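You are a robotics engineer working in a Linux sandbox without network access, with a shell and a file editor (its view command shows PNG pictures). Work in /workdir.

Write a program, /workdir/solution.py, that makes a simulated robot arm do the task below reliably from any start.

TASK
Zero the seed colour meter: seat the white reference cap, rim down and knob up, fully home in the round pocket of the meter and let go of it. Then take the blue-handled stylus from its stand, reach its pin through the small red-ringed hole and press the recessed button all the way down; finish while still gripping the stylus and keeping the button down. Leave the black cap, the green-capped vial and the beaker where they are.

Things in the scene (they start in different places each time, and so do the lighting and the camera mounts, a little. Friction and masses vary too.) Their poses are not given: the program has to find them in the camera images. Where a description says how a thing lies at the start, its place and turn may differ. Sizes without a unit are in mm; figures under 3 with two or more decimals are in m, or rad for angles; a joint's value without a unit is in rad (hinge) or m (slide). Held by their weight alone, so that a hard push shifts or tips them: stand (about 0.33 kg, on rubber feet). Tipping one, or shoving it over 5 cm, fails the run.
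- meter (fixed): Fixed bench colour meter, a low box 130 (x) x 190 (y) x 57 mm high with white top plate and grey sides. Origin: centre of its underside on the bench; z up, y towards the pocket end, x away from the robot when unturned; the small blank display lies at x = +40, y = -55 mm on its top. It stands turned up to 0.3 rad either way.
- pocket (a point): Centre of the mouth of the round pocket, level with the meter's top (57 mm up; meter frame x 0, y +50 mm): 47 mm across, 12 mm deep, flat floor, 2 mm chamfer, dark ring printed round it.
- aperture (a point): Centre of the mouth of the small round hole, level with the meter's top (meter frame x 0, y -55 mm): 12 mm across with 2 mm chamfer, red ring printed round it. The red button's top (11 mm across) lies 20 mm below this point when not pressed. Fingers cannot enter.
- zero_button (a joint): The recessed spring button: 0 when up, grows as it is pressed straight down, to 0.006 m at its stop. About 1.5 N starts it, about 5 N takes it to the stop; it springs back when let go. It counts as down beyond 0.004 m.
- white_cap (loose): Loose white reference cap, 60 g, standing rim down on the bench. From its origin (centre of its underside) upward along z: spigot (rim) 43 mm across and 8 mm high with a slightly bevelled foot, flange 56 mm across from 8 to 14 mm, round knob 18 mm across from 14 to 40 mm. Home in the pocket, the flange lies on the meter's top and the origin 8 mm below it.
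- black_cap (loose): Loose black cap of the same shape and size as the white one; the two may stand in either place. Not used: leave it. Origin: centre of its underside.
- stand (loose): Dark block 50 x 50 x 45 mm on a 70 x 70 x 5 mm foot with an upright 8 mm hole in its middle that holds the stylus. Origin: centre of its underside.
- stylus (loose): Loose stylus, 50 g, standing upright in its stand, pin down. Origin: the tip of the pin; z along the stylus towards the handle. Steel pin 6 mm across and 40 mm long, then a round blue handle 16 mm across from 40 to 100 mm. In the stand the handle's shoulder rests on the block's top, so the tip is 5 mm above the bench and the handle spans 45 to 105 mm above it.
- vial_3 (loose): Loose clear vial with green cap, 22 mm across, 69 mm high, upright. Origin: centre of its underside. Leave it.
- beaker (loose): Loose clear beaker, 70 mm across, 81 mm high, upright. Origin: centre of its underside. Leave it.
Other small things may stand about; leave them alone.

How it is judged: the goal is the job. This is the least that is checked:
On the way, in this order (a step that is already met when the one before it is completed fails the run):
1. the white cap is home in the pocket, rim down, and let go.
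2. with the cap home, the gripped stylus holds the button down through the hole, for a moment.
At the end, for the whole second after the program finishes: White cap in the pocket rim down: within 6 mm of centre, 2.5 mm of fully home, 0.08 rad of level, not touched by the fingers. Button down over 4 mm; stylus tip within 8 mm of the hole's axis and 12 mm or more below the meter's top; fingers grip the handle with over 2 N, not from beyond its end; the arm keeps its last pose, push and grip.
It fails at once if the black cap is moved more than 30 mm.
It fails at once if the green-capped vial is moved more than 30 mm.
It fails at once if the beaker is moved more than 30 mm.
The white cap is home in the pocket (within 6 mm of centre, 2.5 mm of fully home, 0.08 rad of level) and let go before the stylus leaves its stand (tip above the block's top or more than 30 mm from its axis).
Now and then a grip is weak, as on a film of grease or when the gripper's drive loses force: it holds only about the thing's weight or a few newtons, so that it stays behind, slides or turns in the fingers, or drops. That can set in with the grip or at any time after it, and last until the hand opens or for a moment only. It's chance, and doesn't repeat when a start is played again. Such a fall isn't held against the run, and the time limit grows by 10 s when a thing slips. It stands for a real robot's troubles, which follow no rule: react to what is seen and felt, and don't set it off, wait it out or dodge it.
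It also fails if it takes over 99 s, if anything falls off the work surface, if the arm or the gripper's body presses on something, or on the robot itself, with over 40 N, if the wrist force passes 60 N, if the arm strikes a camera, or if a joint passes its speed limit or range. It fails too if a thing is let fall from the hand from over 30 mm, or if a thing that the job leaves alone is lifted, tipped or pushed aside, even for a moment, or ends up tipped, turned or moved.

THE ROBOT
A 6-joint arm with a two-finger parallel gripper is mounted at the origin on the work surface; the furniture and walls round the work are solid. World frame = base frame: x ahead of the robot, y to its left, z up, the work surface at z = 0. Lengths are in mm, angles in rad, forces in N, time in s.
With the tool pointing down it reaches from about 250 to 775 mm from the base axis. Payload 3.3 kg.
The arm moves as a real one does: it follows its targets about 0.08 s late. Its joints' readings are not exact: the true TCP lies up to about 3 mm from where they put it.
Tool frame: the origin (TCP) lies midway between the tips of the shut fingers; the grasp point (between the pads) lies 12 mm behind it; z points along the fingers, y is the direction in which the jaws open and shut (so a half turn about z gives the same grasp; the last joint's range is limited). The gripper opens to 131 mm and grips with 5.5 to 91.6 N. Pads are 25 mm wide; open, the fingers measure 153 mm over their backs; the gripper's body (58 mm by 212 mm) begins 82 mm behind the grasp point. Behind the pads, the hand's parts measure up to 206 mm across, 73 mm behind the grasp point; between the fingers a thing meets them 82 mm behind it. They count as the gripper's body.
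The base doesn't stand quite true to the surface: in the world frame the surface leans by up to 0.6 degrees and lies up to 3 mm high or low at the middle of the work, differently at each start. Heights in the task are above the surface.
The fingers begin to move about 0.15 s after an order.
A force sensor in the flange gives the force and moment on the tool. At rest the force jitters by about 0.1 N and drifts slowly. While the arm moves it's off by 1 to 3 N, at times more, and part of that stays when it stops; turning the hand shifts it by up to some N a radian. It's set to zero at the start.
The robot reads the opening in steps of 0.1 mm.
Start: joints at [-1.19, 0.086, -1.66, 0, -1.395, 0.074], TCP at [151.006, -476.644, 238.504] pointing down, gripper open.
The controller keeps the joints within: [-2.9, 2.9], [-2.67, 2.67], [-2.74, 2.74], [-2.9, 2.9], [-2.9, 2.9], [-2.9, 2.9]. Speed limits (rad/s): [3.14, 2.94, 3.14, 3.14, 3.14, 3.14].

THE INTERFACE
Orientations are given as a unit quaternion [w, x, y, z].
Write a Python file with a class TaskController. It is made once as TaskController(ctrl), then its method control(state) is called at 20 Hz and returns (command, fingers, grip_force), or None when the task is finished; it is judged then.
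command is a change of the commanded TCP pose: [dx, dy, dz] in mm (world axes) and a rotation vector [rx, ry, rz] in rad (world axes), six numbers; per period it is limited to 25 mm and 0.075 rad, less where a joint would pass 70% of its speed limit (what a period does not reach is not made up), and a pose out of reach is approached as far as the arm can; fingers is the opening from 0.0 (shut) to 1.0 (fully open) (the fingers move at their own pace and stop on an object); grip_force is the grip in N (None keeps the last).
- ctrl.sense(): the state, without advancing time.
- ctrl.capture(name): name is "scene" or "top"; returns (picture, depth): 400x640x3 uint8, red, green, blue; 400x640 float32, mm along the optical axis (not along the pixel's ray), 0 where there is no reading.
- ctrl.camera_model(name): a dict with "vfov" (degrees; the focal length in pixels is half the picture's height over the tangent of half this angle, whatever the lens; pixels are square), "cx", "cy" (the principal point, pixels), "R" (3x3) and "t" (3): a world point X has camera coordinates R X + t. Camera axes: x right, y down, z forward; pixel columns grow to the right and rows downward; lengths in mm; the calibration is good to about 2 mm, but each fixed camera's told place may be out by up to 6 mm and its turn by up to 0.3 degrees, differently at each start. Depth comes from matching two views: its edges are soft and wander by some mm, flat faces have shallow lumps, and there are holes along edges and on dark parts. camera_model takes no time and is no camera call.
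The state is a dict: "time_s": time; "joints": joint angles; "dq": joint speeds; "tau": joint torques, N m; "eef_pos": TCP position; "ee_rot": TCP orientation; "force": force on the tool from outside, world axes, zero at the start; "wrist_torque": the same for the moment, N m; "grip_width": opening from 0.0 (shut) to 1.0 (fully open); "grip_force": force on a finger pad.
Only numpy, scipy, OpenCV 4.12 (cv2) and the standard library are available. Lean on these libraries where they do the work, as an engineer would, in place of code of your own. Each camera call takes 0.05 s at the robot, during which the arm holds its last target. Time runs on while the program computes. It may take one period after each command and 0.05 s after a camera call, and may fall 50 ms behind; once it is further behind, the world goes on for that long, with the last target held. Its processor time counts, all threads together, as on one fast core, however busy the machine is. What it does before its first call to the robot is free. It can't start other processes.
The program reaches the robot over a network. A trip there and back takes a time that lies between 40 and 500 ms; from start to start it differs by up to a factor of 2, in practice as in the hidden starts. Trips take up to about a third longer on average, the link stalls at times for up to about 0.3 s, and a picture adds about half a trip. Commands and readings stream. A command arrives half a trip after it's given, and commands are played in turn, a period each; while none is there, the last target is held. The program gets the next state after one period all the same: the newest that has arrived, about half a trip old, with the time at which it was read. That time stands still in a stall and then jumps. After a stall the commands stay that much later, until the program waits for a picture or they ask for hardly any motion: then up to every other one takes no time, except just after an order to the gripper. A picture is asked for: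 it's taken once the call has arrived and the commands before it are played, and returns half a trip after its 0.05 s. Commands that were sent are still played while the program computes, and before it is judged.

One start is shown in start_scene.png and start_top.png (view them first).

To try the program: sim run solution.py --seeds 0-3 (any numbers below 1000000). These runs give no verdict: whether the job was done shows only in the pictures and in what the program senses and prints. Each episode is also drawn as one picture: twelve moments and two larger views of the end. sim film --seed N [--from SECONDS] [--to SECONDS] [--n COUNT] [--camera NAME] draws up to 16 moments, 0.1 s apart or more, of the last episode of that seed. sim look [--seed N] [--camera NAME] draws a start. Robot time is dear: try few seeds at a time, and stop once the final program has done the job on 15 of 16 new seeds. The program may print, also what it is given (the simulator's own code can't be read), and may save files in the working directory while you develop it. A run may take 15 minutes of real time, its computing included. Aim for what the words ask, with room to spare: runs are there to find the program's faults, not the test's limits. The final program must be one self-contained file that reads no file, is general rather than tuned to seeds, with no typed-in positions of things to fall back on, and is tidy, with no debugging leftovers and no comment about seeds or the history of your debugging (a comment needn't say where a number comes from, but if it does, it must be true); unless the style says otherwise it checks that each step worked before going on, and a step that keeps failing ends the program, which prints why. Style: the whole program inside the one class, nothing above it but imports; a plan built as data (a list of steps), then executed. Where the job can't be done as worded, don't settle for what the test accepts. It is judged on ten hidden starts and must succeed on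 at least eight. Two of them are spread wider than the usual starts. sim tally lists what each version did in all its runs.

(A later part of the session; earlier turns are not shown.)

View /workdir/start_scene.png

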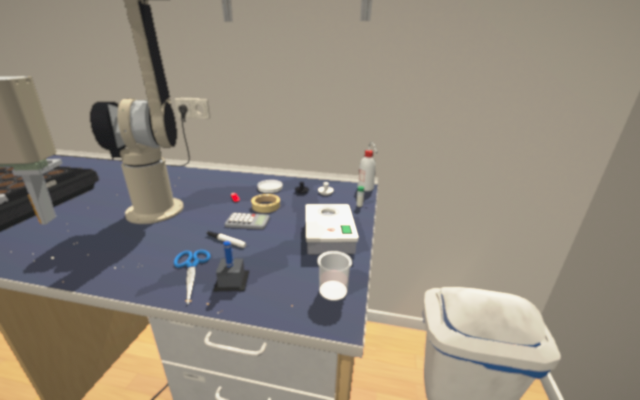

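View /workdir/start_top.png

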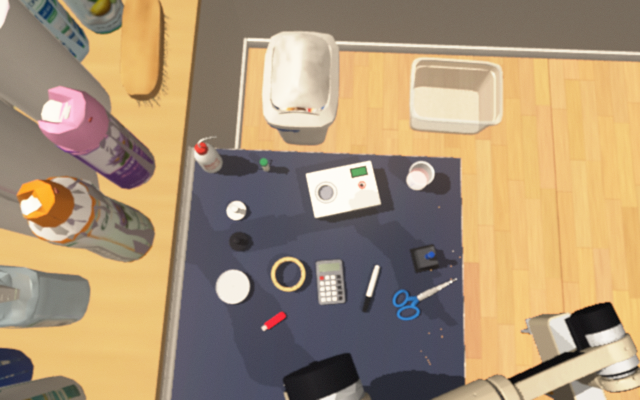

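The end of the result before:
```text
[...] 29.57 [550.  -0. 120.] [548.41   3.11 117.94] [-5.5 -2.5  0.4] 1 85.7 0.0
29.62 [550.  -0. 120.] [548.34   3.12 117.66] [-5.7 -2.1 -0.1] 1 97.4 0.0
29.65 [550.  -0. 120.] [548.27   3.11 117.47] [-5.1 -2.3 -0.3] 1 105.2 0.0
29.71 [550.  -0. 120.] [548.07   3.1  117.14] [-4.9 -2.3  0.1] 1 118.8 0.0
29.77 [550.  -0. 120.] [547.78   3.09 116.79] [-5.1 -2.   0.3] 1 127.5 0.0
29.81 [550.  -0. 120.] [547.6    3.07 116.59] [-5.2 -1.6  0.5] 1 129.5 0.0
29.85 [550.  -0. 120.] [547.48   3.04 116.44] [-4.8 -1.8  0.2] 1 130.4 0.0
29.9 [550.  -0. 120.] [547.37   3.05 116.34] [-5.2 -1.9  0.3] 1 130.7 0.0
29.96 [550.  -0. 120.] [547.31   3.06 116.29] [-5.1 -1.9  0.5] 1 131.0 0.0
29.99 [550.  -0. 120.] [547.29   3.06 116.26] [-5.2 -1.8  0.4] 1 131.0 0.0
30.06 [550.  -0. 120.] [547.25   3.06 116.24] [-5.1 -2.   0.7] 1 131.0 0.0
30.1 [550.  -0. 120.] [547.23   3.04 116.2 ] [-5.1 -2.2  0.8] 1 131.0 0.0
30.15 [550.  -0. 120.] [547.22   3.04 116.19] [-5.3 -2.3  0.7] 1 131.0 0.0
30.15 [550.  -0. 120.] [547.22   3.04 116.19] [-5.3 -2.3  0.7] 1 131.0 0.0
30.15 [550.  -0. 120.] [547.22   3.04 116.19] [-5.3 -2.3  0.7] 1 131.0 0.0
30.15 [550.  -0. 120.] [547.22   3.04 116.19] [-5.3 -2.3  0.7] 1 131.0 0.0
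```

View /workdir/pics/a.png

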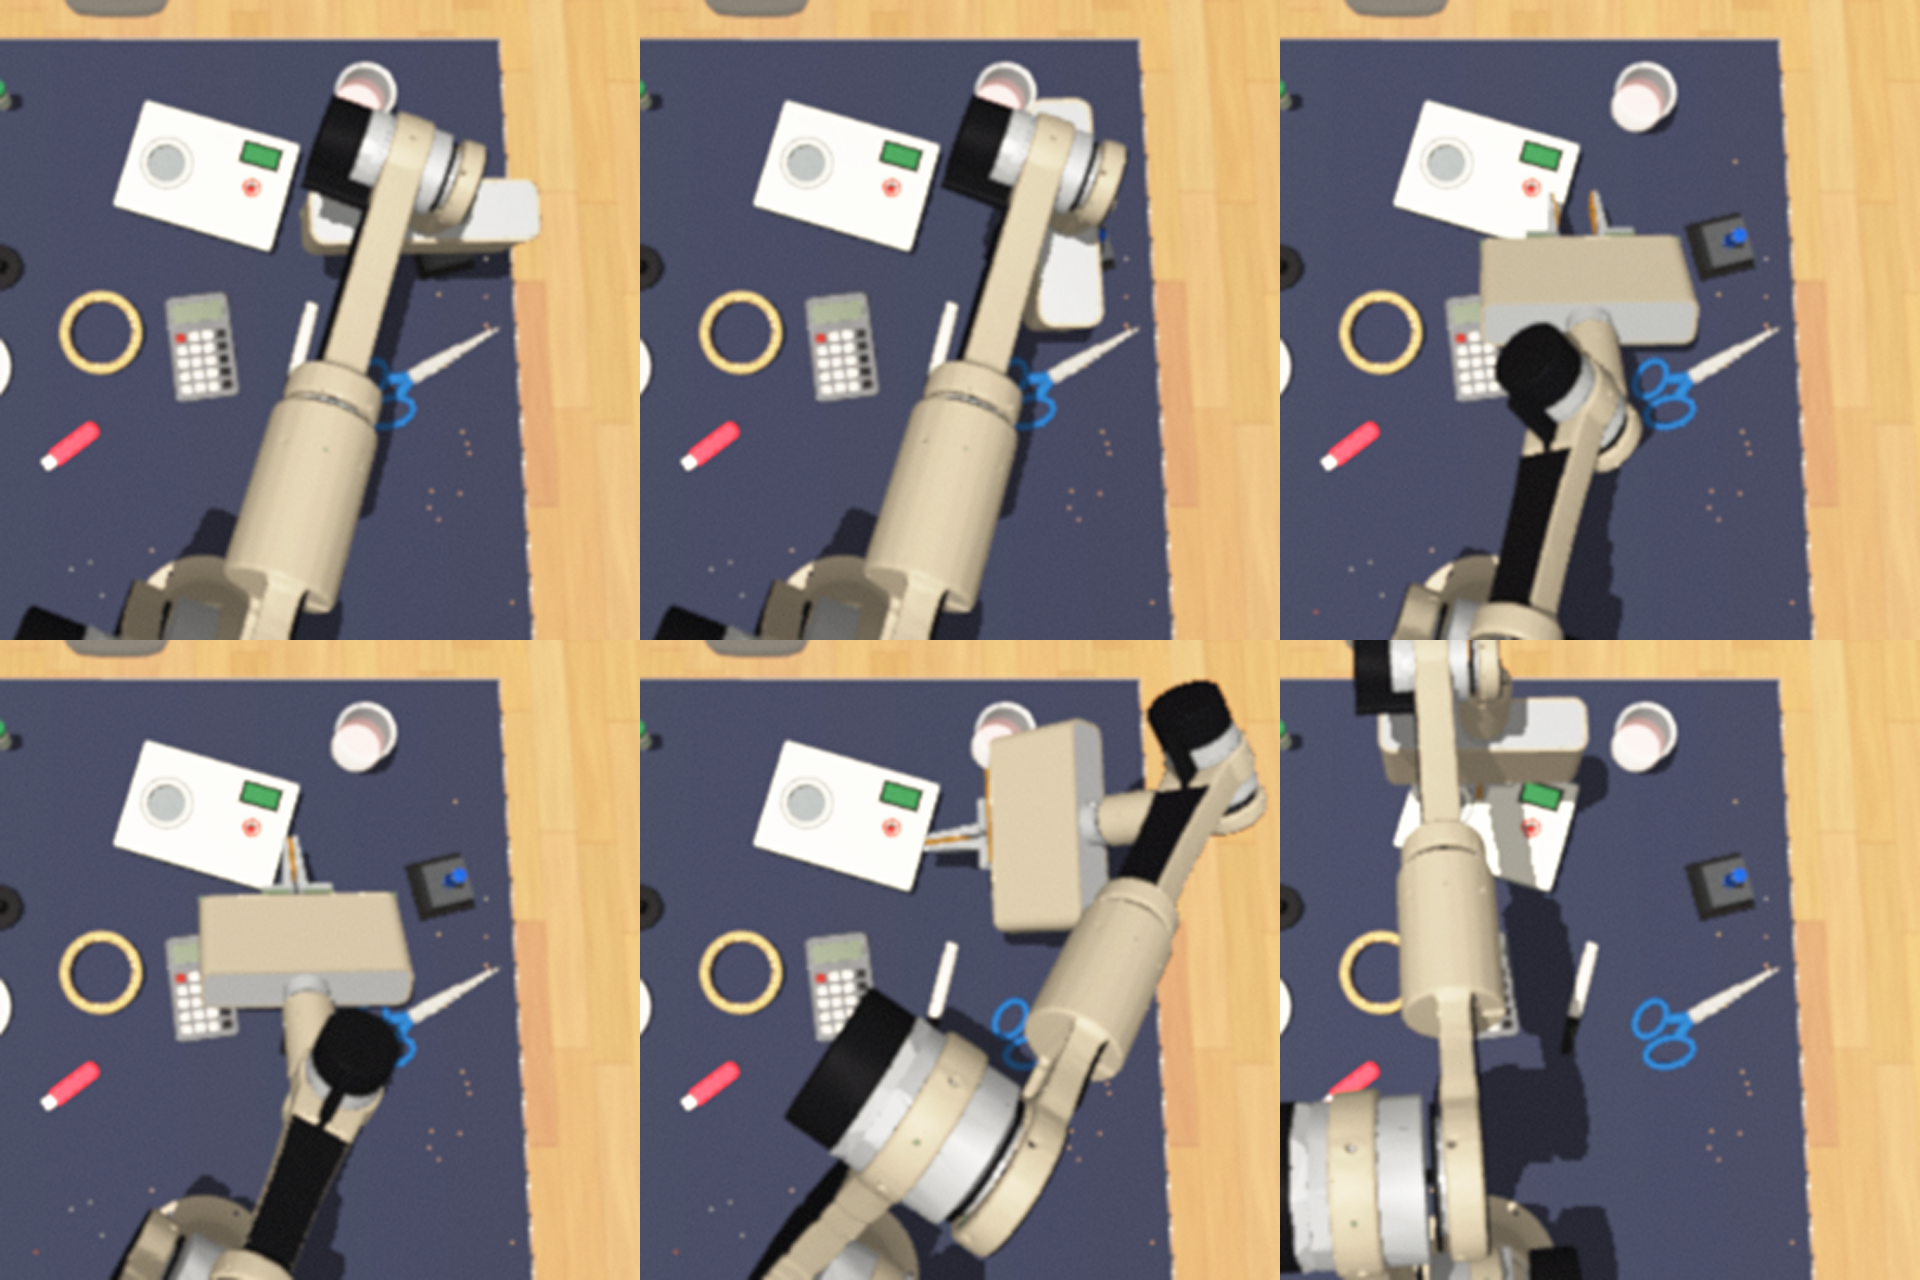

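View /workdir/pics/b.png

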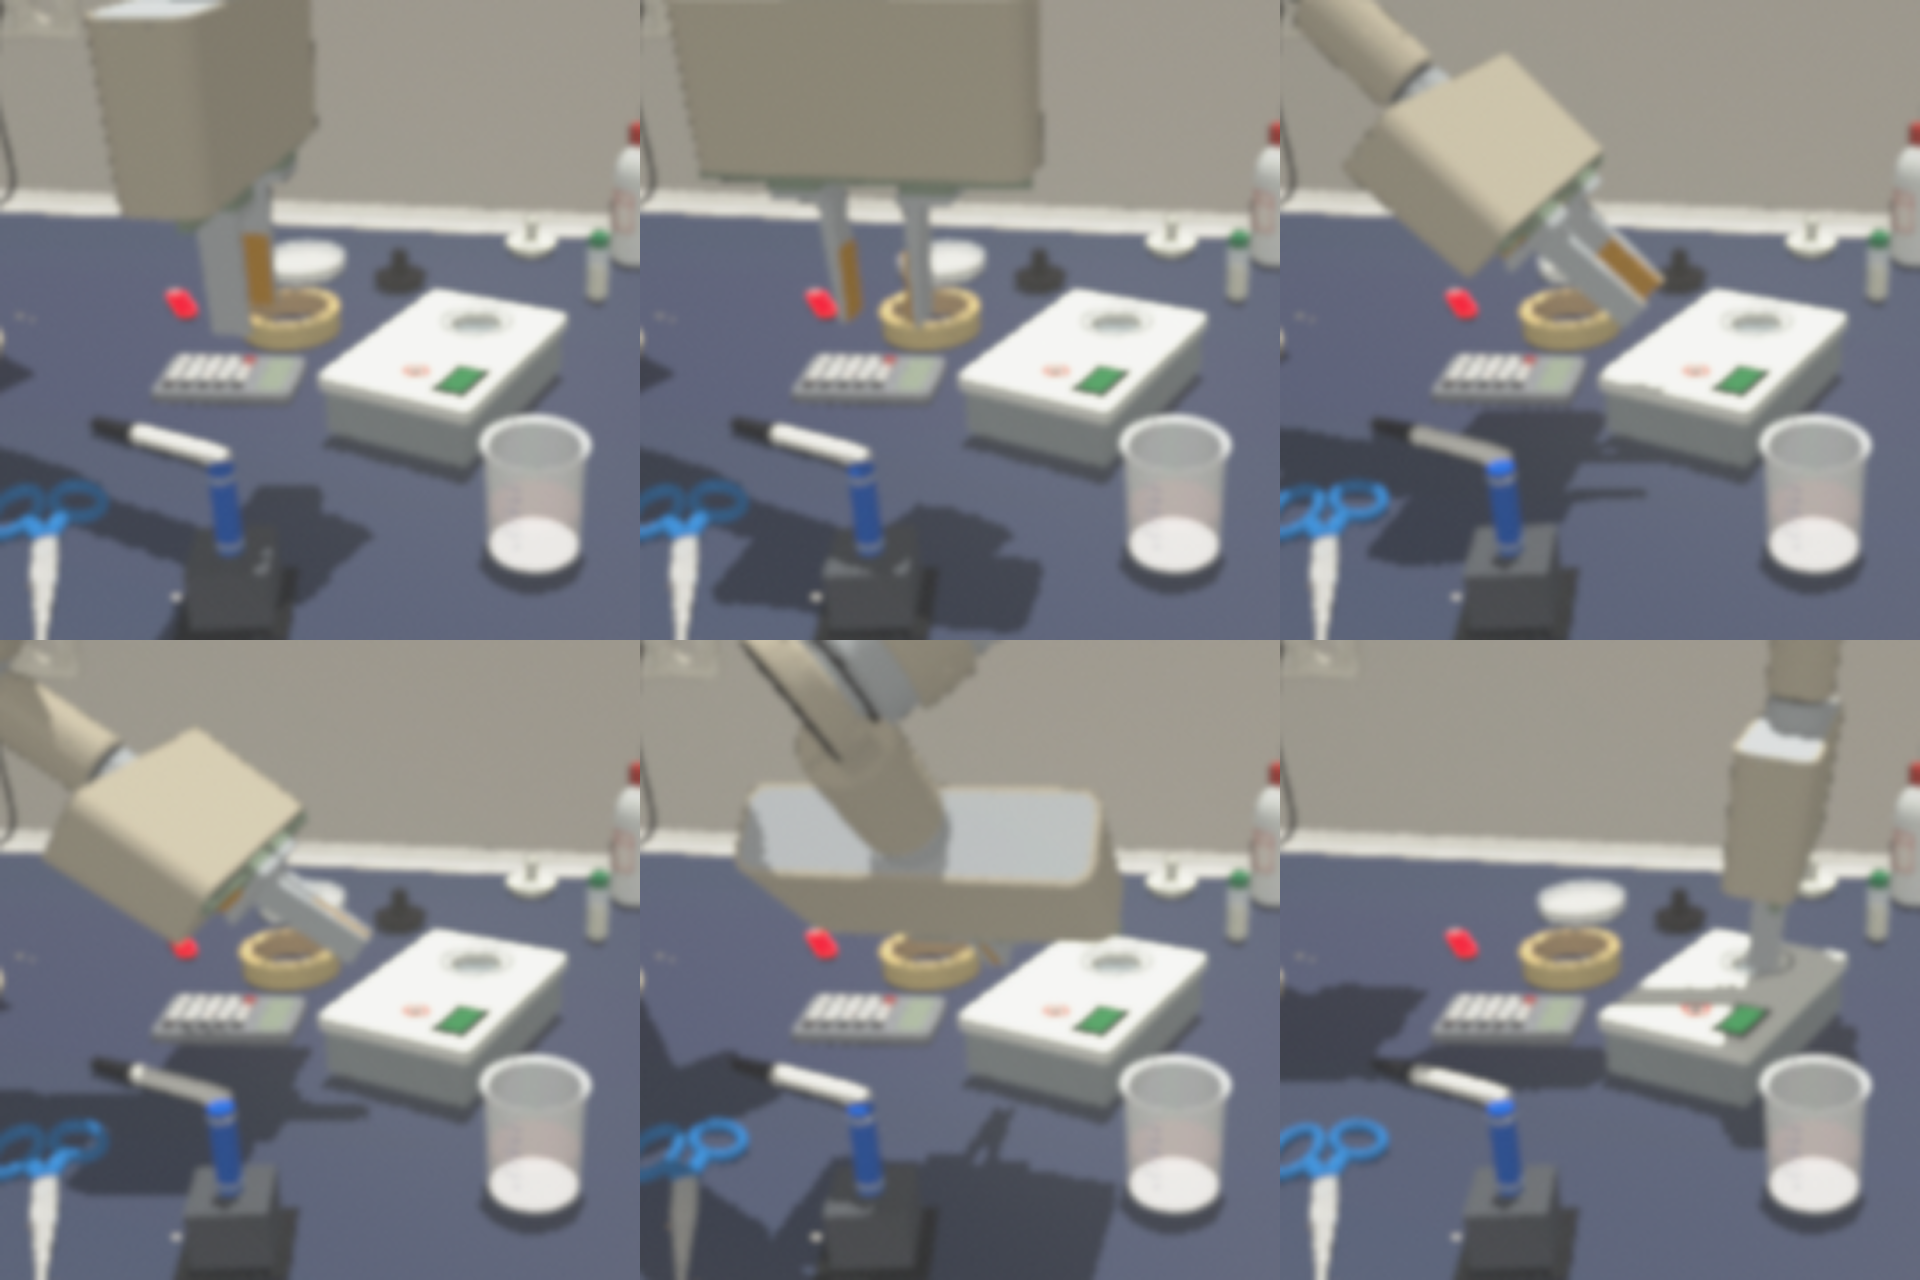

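```bash
cd /workdir; cat > v3.py <<'E'
import pickle,cv2,numpy as np
from scipy.spatial.transform import Rotation as Ro
np.set_printoptions(precision=2,suppress=True,linewidth=170)
log,sh,M=pickle.load(open('data/ex1.pkl','rb'))
m=M['scene'];f=200/np.tan(np.radians(m['vfov'])/2)
def cloud(m,d):
    f=200/np.tan(np.radians(m['vfov'])/2); v,u=np.mgrid[:400,:640]
    P=np.dstack([(u-m['cx'])/f*d,(v-m['cy'])/f*d,d]); return (P-m['t'])@m['R']
def proj(X):
    P=X@m['R'].T+m['t']; return (P[...,:2]/P[...,2:]*f+[m['cx'],m['cy']]).astype('f4')
C=-m['R'].T@m['t']; out=[];o2=[]
for i in (1,2,3,7):
    (im,d),st=sh[i][1],sh[i][2]; R=Ro.from_quat(st['ee_rot'],scalar_first=True).as_matrix();p=st['eef_pos']
    L=(cloud(m,d)-p)@R; c=(C-p)@R; w=st['grip_width']*131/2
    o=(im[...,0].astype(int)-im[...,2]>55)&(np.abs(L)<[40,100,70]).all(-1)
    print(i,c,w,o.sum(),np.median(L[o],0),L[o].std(0))
    for y0 in range(-90,90,30):
        b=(abs(L[...,1]-y0-15)<15)&(L[...,2]<-110)&(L[...,2]>-160)&(abs(L[...,0])<50)
        print('  side',b.sum(),np.median(L[b][:,0]).round(2),end='')
    b=(abs(L[...,0])<15)&(L[...,2]<-110)&(L[...,2]>-160)&(abs(abs(L[...,1])-106)<20); print('\n end',b.sum(),np.median(L[b][:,1]) if b.any() else 0)
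    z,x=np.mgrid[-100:20:.2,-40:40:.2]; X=np.dstack([x,x*0-np.sign(c[1])*w,z])@R.T+p
    a=cv2.remap(im,proj(X),None,cv2.INTER_CUBIC)[...,::-1].copy(); cv2.rectangle(a,(137,250),(262,500),(0,255,0)); out.append(a)
    e=cv2.remap((L[...,1]+np.sign(c[1])*w).astype('f4'),proj(X),None,cv2.INTER_NEAREST); o2.append(cv2.applyColorMap(np.clip(e*8+128,0,255).astype('u1'),cv2.COLORMAP_TURBO))
cv2.imwrite('pics/a.png',np.vstack([np.hstack(out),np.hstack(o2)]))
D=pickle.load(open('data/g_37739.pkl','rb'))
for n,sl in (('top',np.s_[325:345,200:330]),('scene',np.s_[275:305,260:320])):
    Z=[cv2.blur(cloud(D[n],cv2.medianBlur(d,3))[...,2],(7,7))[sl] for _,d in D[n+'_im']]
    print(n,np.std(Z,axis=(1,2)),np.mean(Z,axis=(1,2)),np.mean(Z,0).std(),(Z[0]-Z[1]).std())
P=cloud(D['top'],D['top_im'][0][1]); print(P[250,150:200:3]); P=cloud(m,D['scene_im'][0][1]); print(P[0:180:15,300])
E
python3 v3.py
```

View /workdir/pics/a.png

```text
1 [ 263.96  611.98 -285.34] 19.629028815368198 108 [  5.   -19.59 -34.81] [ 4.76 10.4  14.81]
  side 62 30.79  side 100 30.46  side 105 30.39  side 121 30.58  side 132 31.06  side 161 31.5
 end 365 104.84294451402216
2 [ 611.59 -264.31 -284.85] 19.629028815368198 61 [  7.32  17.42 -34.8 ] [ 7.54  2.2  13.21]
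  side 343 27.28  side 335 27.33  side 333 27.99  side 328 27.96  side 318 28.54  side 292 28.88
 end 59 -107.89244624775048
3 [375.61 711.71 -65.95] 19.629028815368198 96 [  9.96 -20.65 -28.28] [ 4.03  3.6  13.12]
  side 59 36.15  side 89 37.3  side 96 37.65  side 119 37.17  side 121 37.0  side 149 37.49
 end 196 103.58390483170004
7 [ 101.5   810.64 -356.2 ] 65.49300960512274 12 [  4.98 -65.9  -23.16] [12.35 35.45 22.33]
  side 4 27.77  side 8 29.03  side 11 30.25  side 17 30.42  side 15 31.12  side 23 31.22
 end 245 103.45577428150564
top [1.16 1.38 0.99 1.3 ] [7.26 6.99 7.11 7.09] 0.9007556251161191 1.50684305598451
scene [4.72 4.54 4.56 4.62] [9.02 9.18 9.08 9.03] 4.603062040380154 0.4425280137546565
[[ 318.32  225.1   898.67]
 [ 319.19  224.83  889.44]
 [ 320.08  224.54  879.96]
 [ 321.47  225.82  865.3 ]
 [ 322.48  225.68  854.57]
 [ 323.39  225.08  844.88]
 [ 323.27  221.09  845.9 ]
 [ 323.29  217.53  845.51]
 [ 323.23  213.71  845.99]
 [ 323.31  210.32  845.  ]
 [ 323.18  206.31  846.17]
 [ 323.59  203.88  841.67]
 [ 263.69   29.94 1469.28]
 [ 263.69   29.94 1469.28]
 [ 403.99  411.66   -1.92]
 [ 403.37  401.45    4.15]
 [ 403.1   392.19    6.66]]
[[394.75 434.47 653.77]
 [393.57 430.55 608.02]
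 [389.89 436.61 561.88]
 [388.23 434.03 513.12]
 [385.48 435.55 462.84]
 [383.07 435.36 410.6 ]
 [380.31 436.16 356.31]
 [377.22 437.85 299.73]
 [374.48 437.74 241.05]
 [371.28 438.99 179.72]
 [368.28 439.01 116.06]
 [364.59 441.14  49.05]]
```

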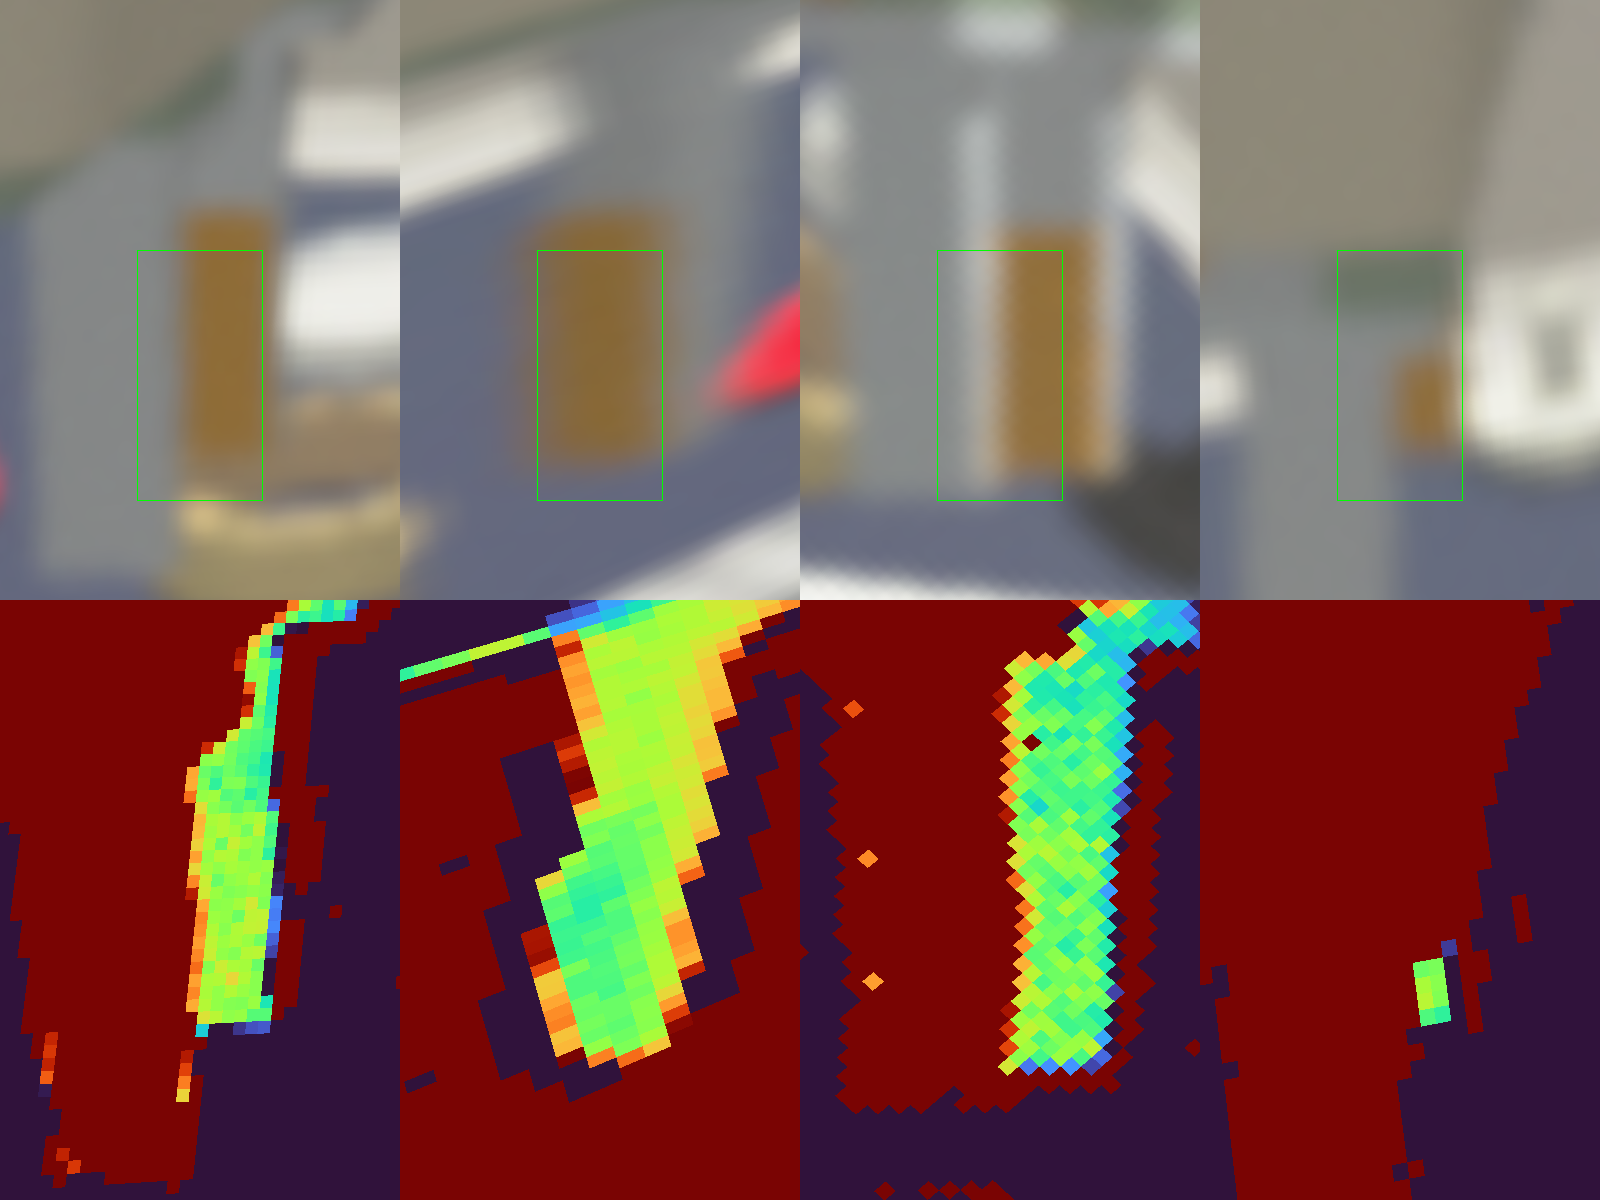

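```bash
cd /workdir; cat > v4.py <<'E'
exec(open('v3.py').read().split('C=-m')[0])
from scipy.optimize import least_squares
Q=np.array([l[0]['joints'] for l in log[::5]]);P=np.array([l[0]['eef_pos'] for l in log[::5]]);RR=Ro.from_quat([l[0]['ee_rot'] for l in log[::5]],scalar_first=True)
def fk(a,Q,sg):
    R=Ro.identity(len(Q));p=np.zeros((len(Q),3));o=[]
    for i,ax in enumerate('zyyzyz'):
        R=R*Ro.from_euler(ax,sg[i]*Q[:,i]); p=p+R.apply(a[3*i:3*i+3]);o.append((p,R))
    return o
import itertools
best=min(itertools.product((1,-1),repeat=6),key=lambda sg:(fk(np.zeros(18),Q,sg)[-1][1].inv()*RR).as_matrix().std(0).sum());print(best,(fk(np.zeros(18),Q,best)[-1][1].inv()*RR).as_matrix().std(0).sum(),(fk(np.zeros(18),Q,best)[-1][1].inv()*RR)[0].as_rotvec())
r=least_squares(lambda a:np.r_[(fk(a,Q,best)[-1][0]-P).ravel(),a*1e-4],np.zeros(18));print(r.x.reshape(6,3),r.cost)
for i in (1,2,6):
    st=sh[i][2];X=cloud(M['top'],sh[i][0][1])[sh[i][0][1]>0]-st['eef_pos'];X=Ro.from_euler('z',-st['joints'][0]).apply(X)
    for z in range(150,480,30):
        b=(abs(X[:,2]-z-15)<15)&(X[:,0]>-60)&(np.hypot(X[:,0],X[:,1])<200)
        if b.sum()>20: print(i,z,b.sum(),np.percentile(X[b,:2],[1,99],axis=0).T.ravel())
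E
python3 v4.py
```

```text
(1, 1, -1, 1, -1, 1) 8.043188465037535e-16 [-0.    0.    3.14]
[[  0.     4.49 278.99]
 [ -0.     4.49 391.76]
 [ -0.     4.49 236.1 ]
 [  0.   -25.22 236.1 ]
 [ -0.   -25.22 174.15]
 [  0.    -0.   174.15]] 0.002023934219087894
1 150 100 [-54.46  77.93 -96.45 109.9 ]
1 180 887 [-53.68  59.83 -95.83 103.86]
1 210 230 [-47.94  54.86 -88.66 114.93]
1 240 59 [-41.78  25.25 -34.65 105.49]
1 270 49 [-52.19  52.99 -26.36 121.6 ]
1 300 49 [-56.06  46.3  -21.06 121.57]
1 330 148 [-50.15  40.46 -12.5  122.63]
1 360 2063 [-45.78  31.26  -4.39 120.47]
1 390 463 [-59.44  14.22  38.28  69.19]
2 150 32 [-54.6  120.4  -60.16  84.35]
2 180 513 [-59.56 105.47 -47.77  53.53]
2 210 155 [-57.35  92.75 -31.91  63.11]
2 240 54 [-41.7   77.36 -12.97 104.42]
2 270 45 [-26.07  60.19 -12.56 121.56]
2 300 54 [-38.16  53.73 -13.59 122.1 ]
2 330 152 [-44.82  45.83 -10.96 122.18]
2 360 2095 [-44.58  32.52  -3.8  120.26]
2 390 442 [-59.54  13.48  39.44  69.19]
6 150 279 [ -18.66   86.75 -113.11  100.86]
6 180 1151 [  -4.37   59.77 -105.82   97.22]
6 210 180 [  3.58  48.52 -73.42  94.76]
6 240 108 [ -3.33 118.44 -27.04 119.98]
6 270 110 [ 15.11 109.97 -26.02 109.78]
6 300 124 [ -1.71  96.72 -23.52  99.47]
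6 330 175 [  5.77  89.72 -16.72 115.51]
6 360 1378 [ -1.18  76.21 -11.05 111.66]
6 390 434 [-54.68  36.44  30.56  59.34]
6 420 121 [-59.68 -33.43  33.32  55.65]
```

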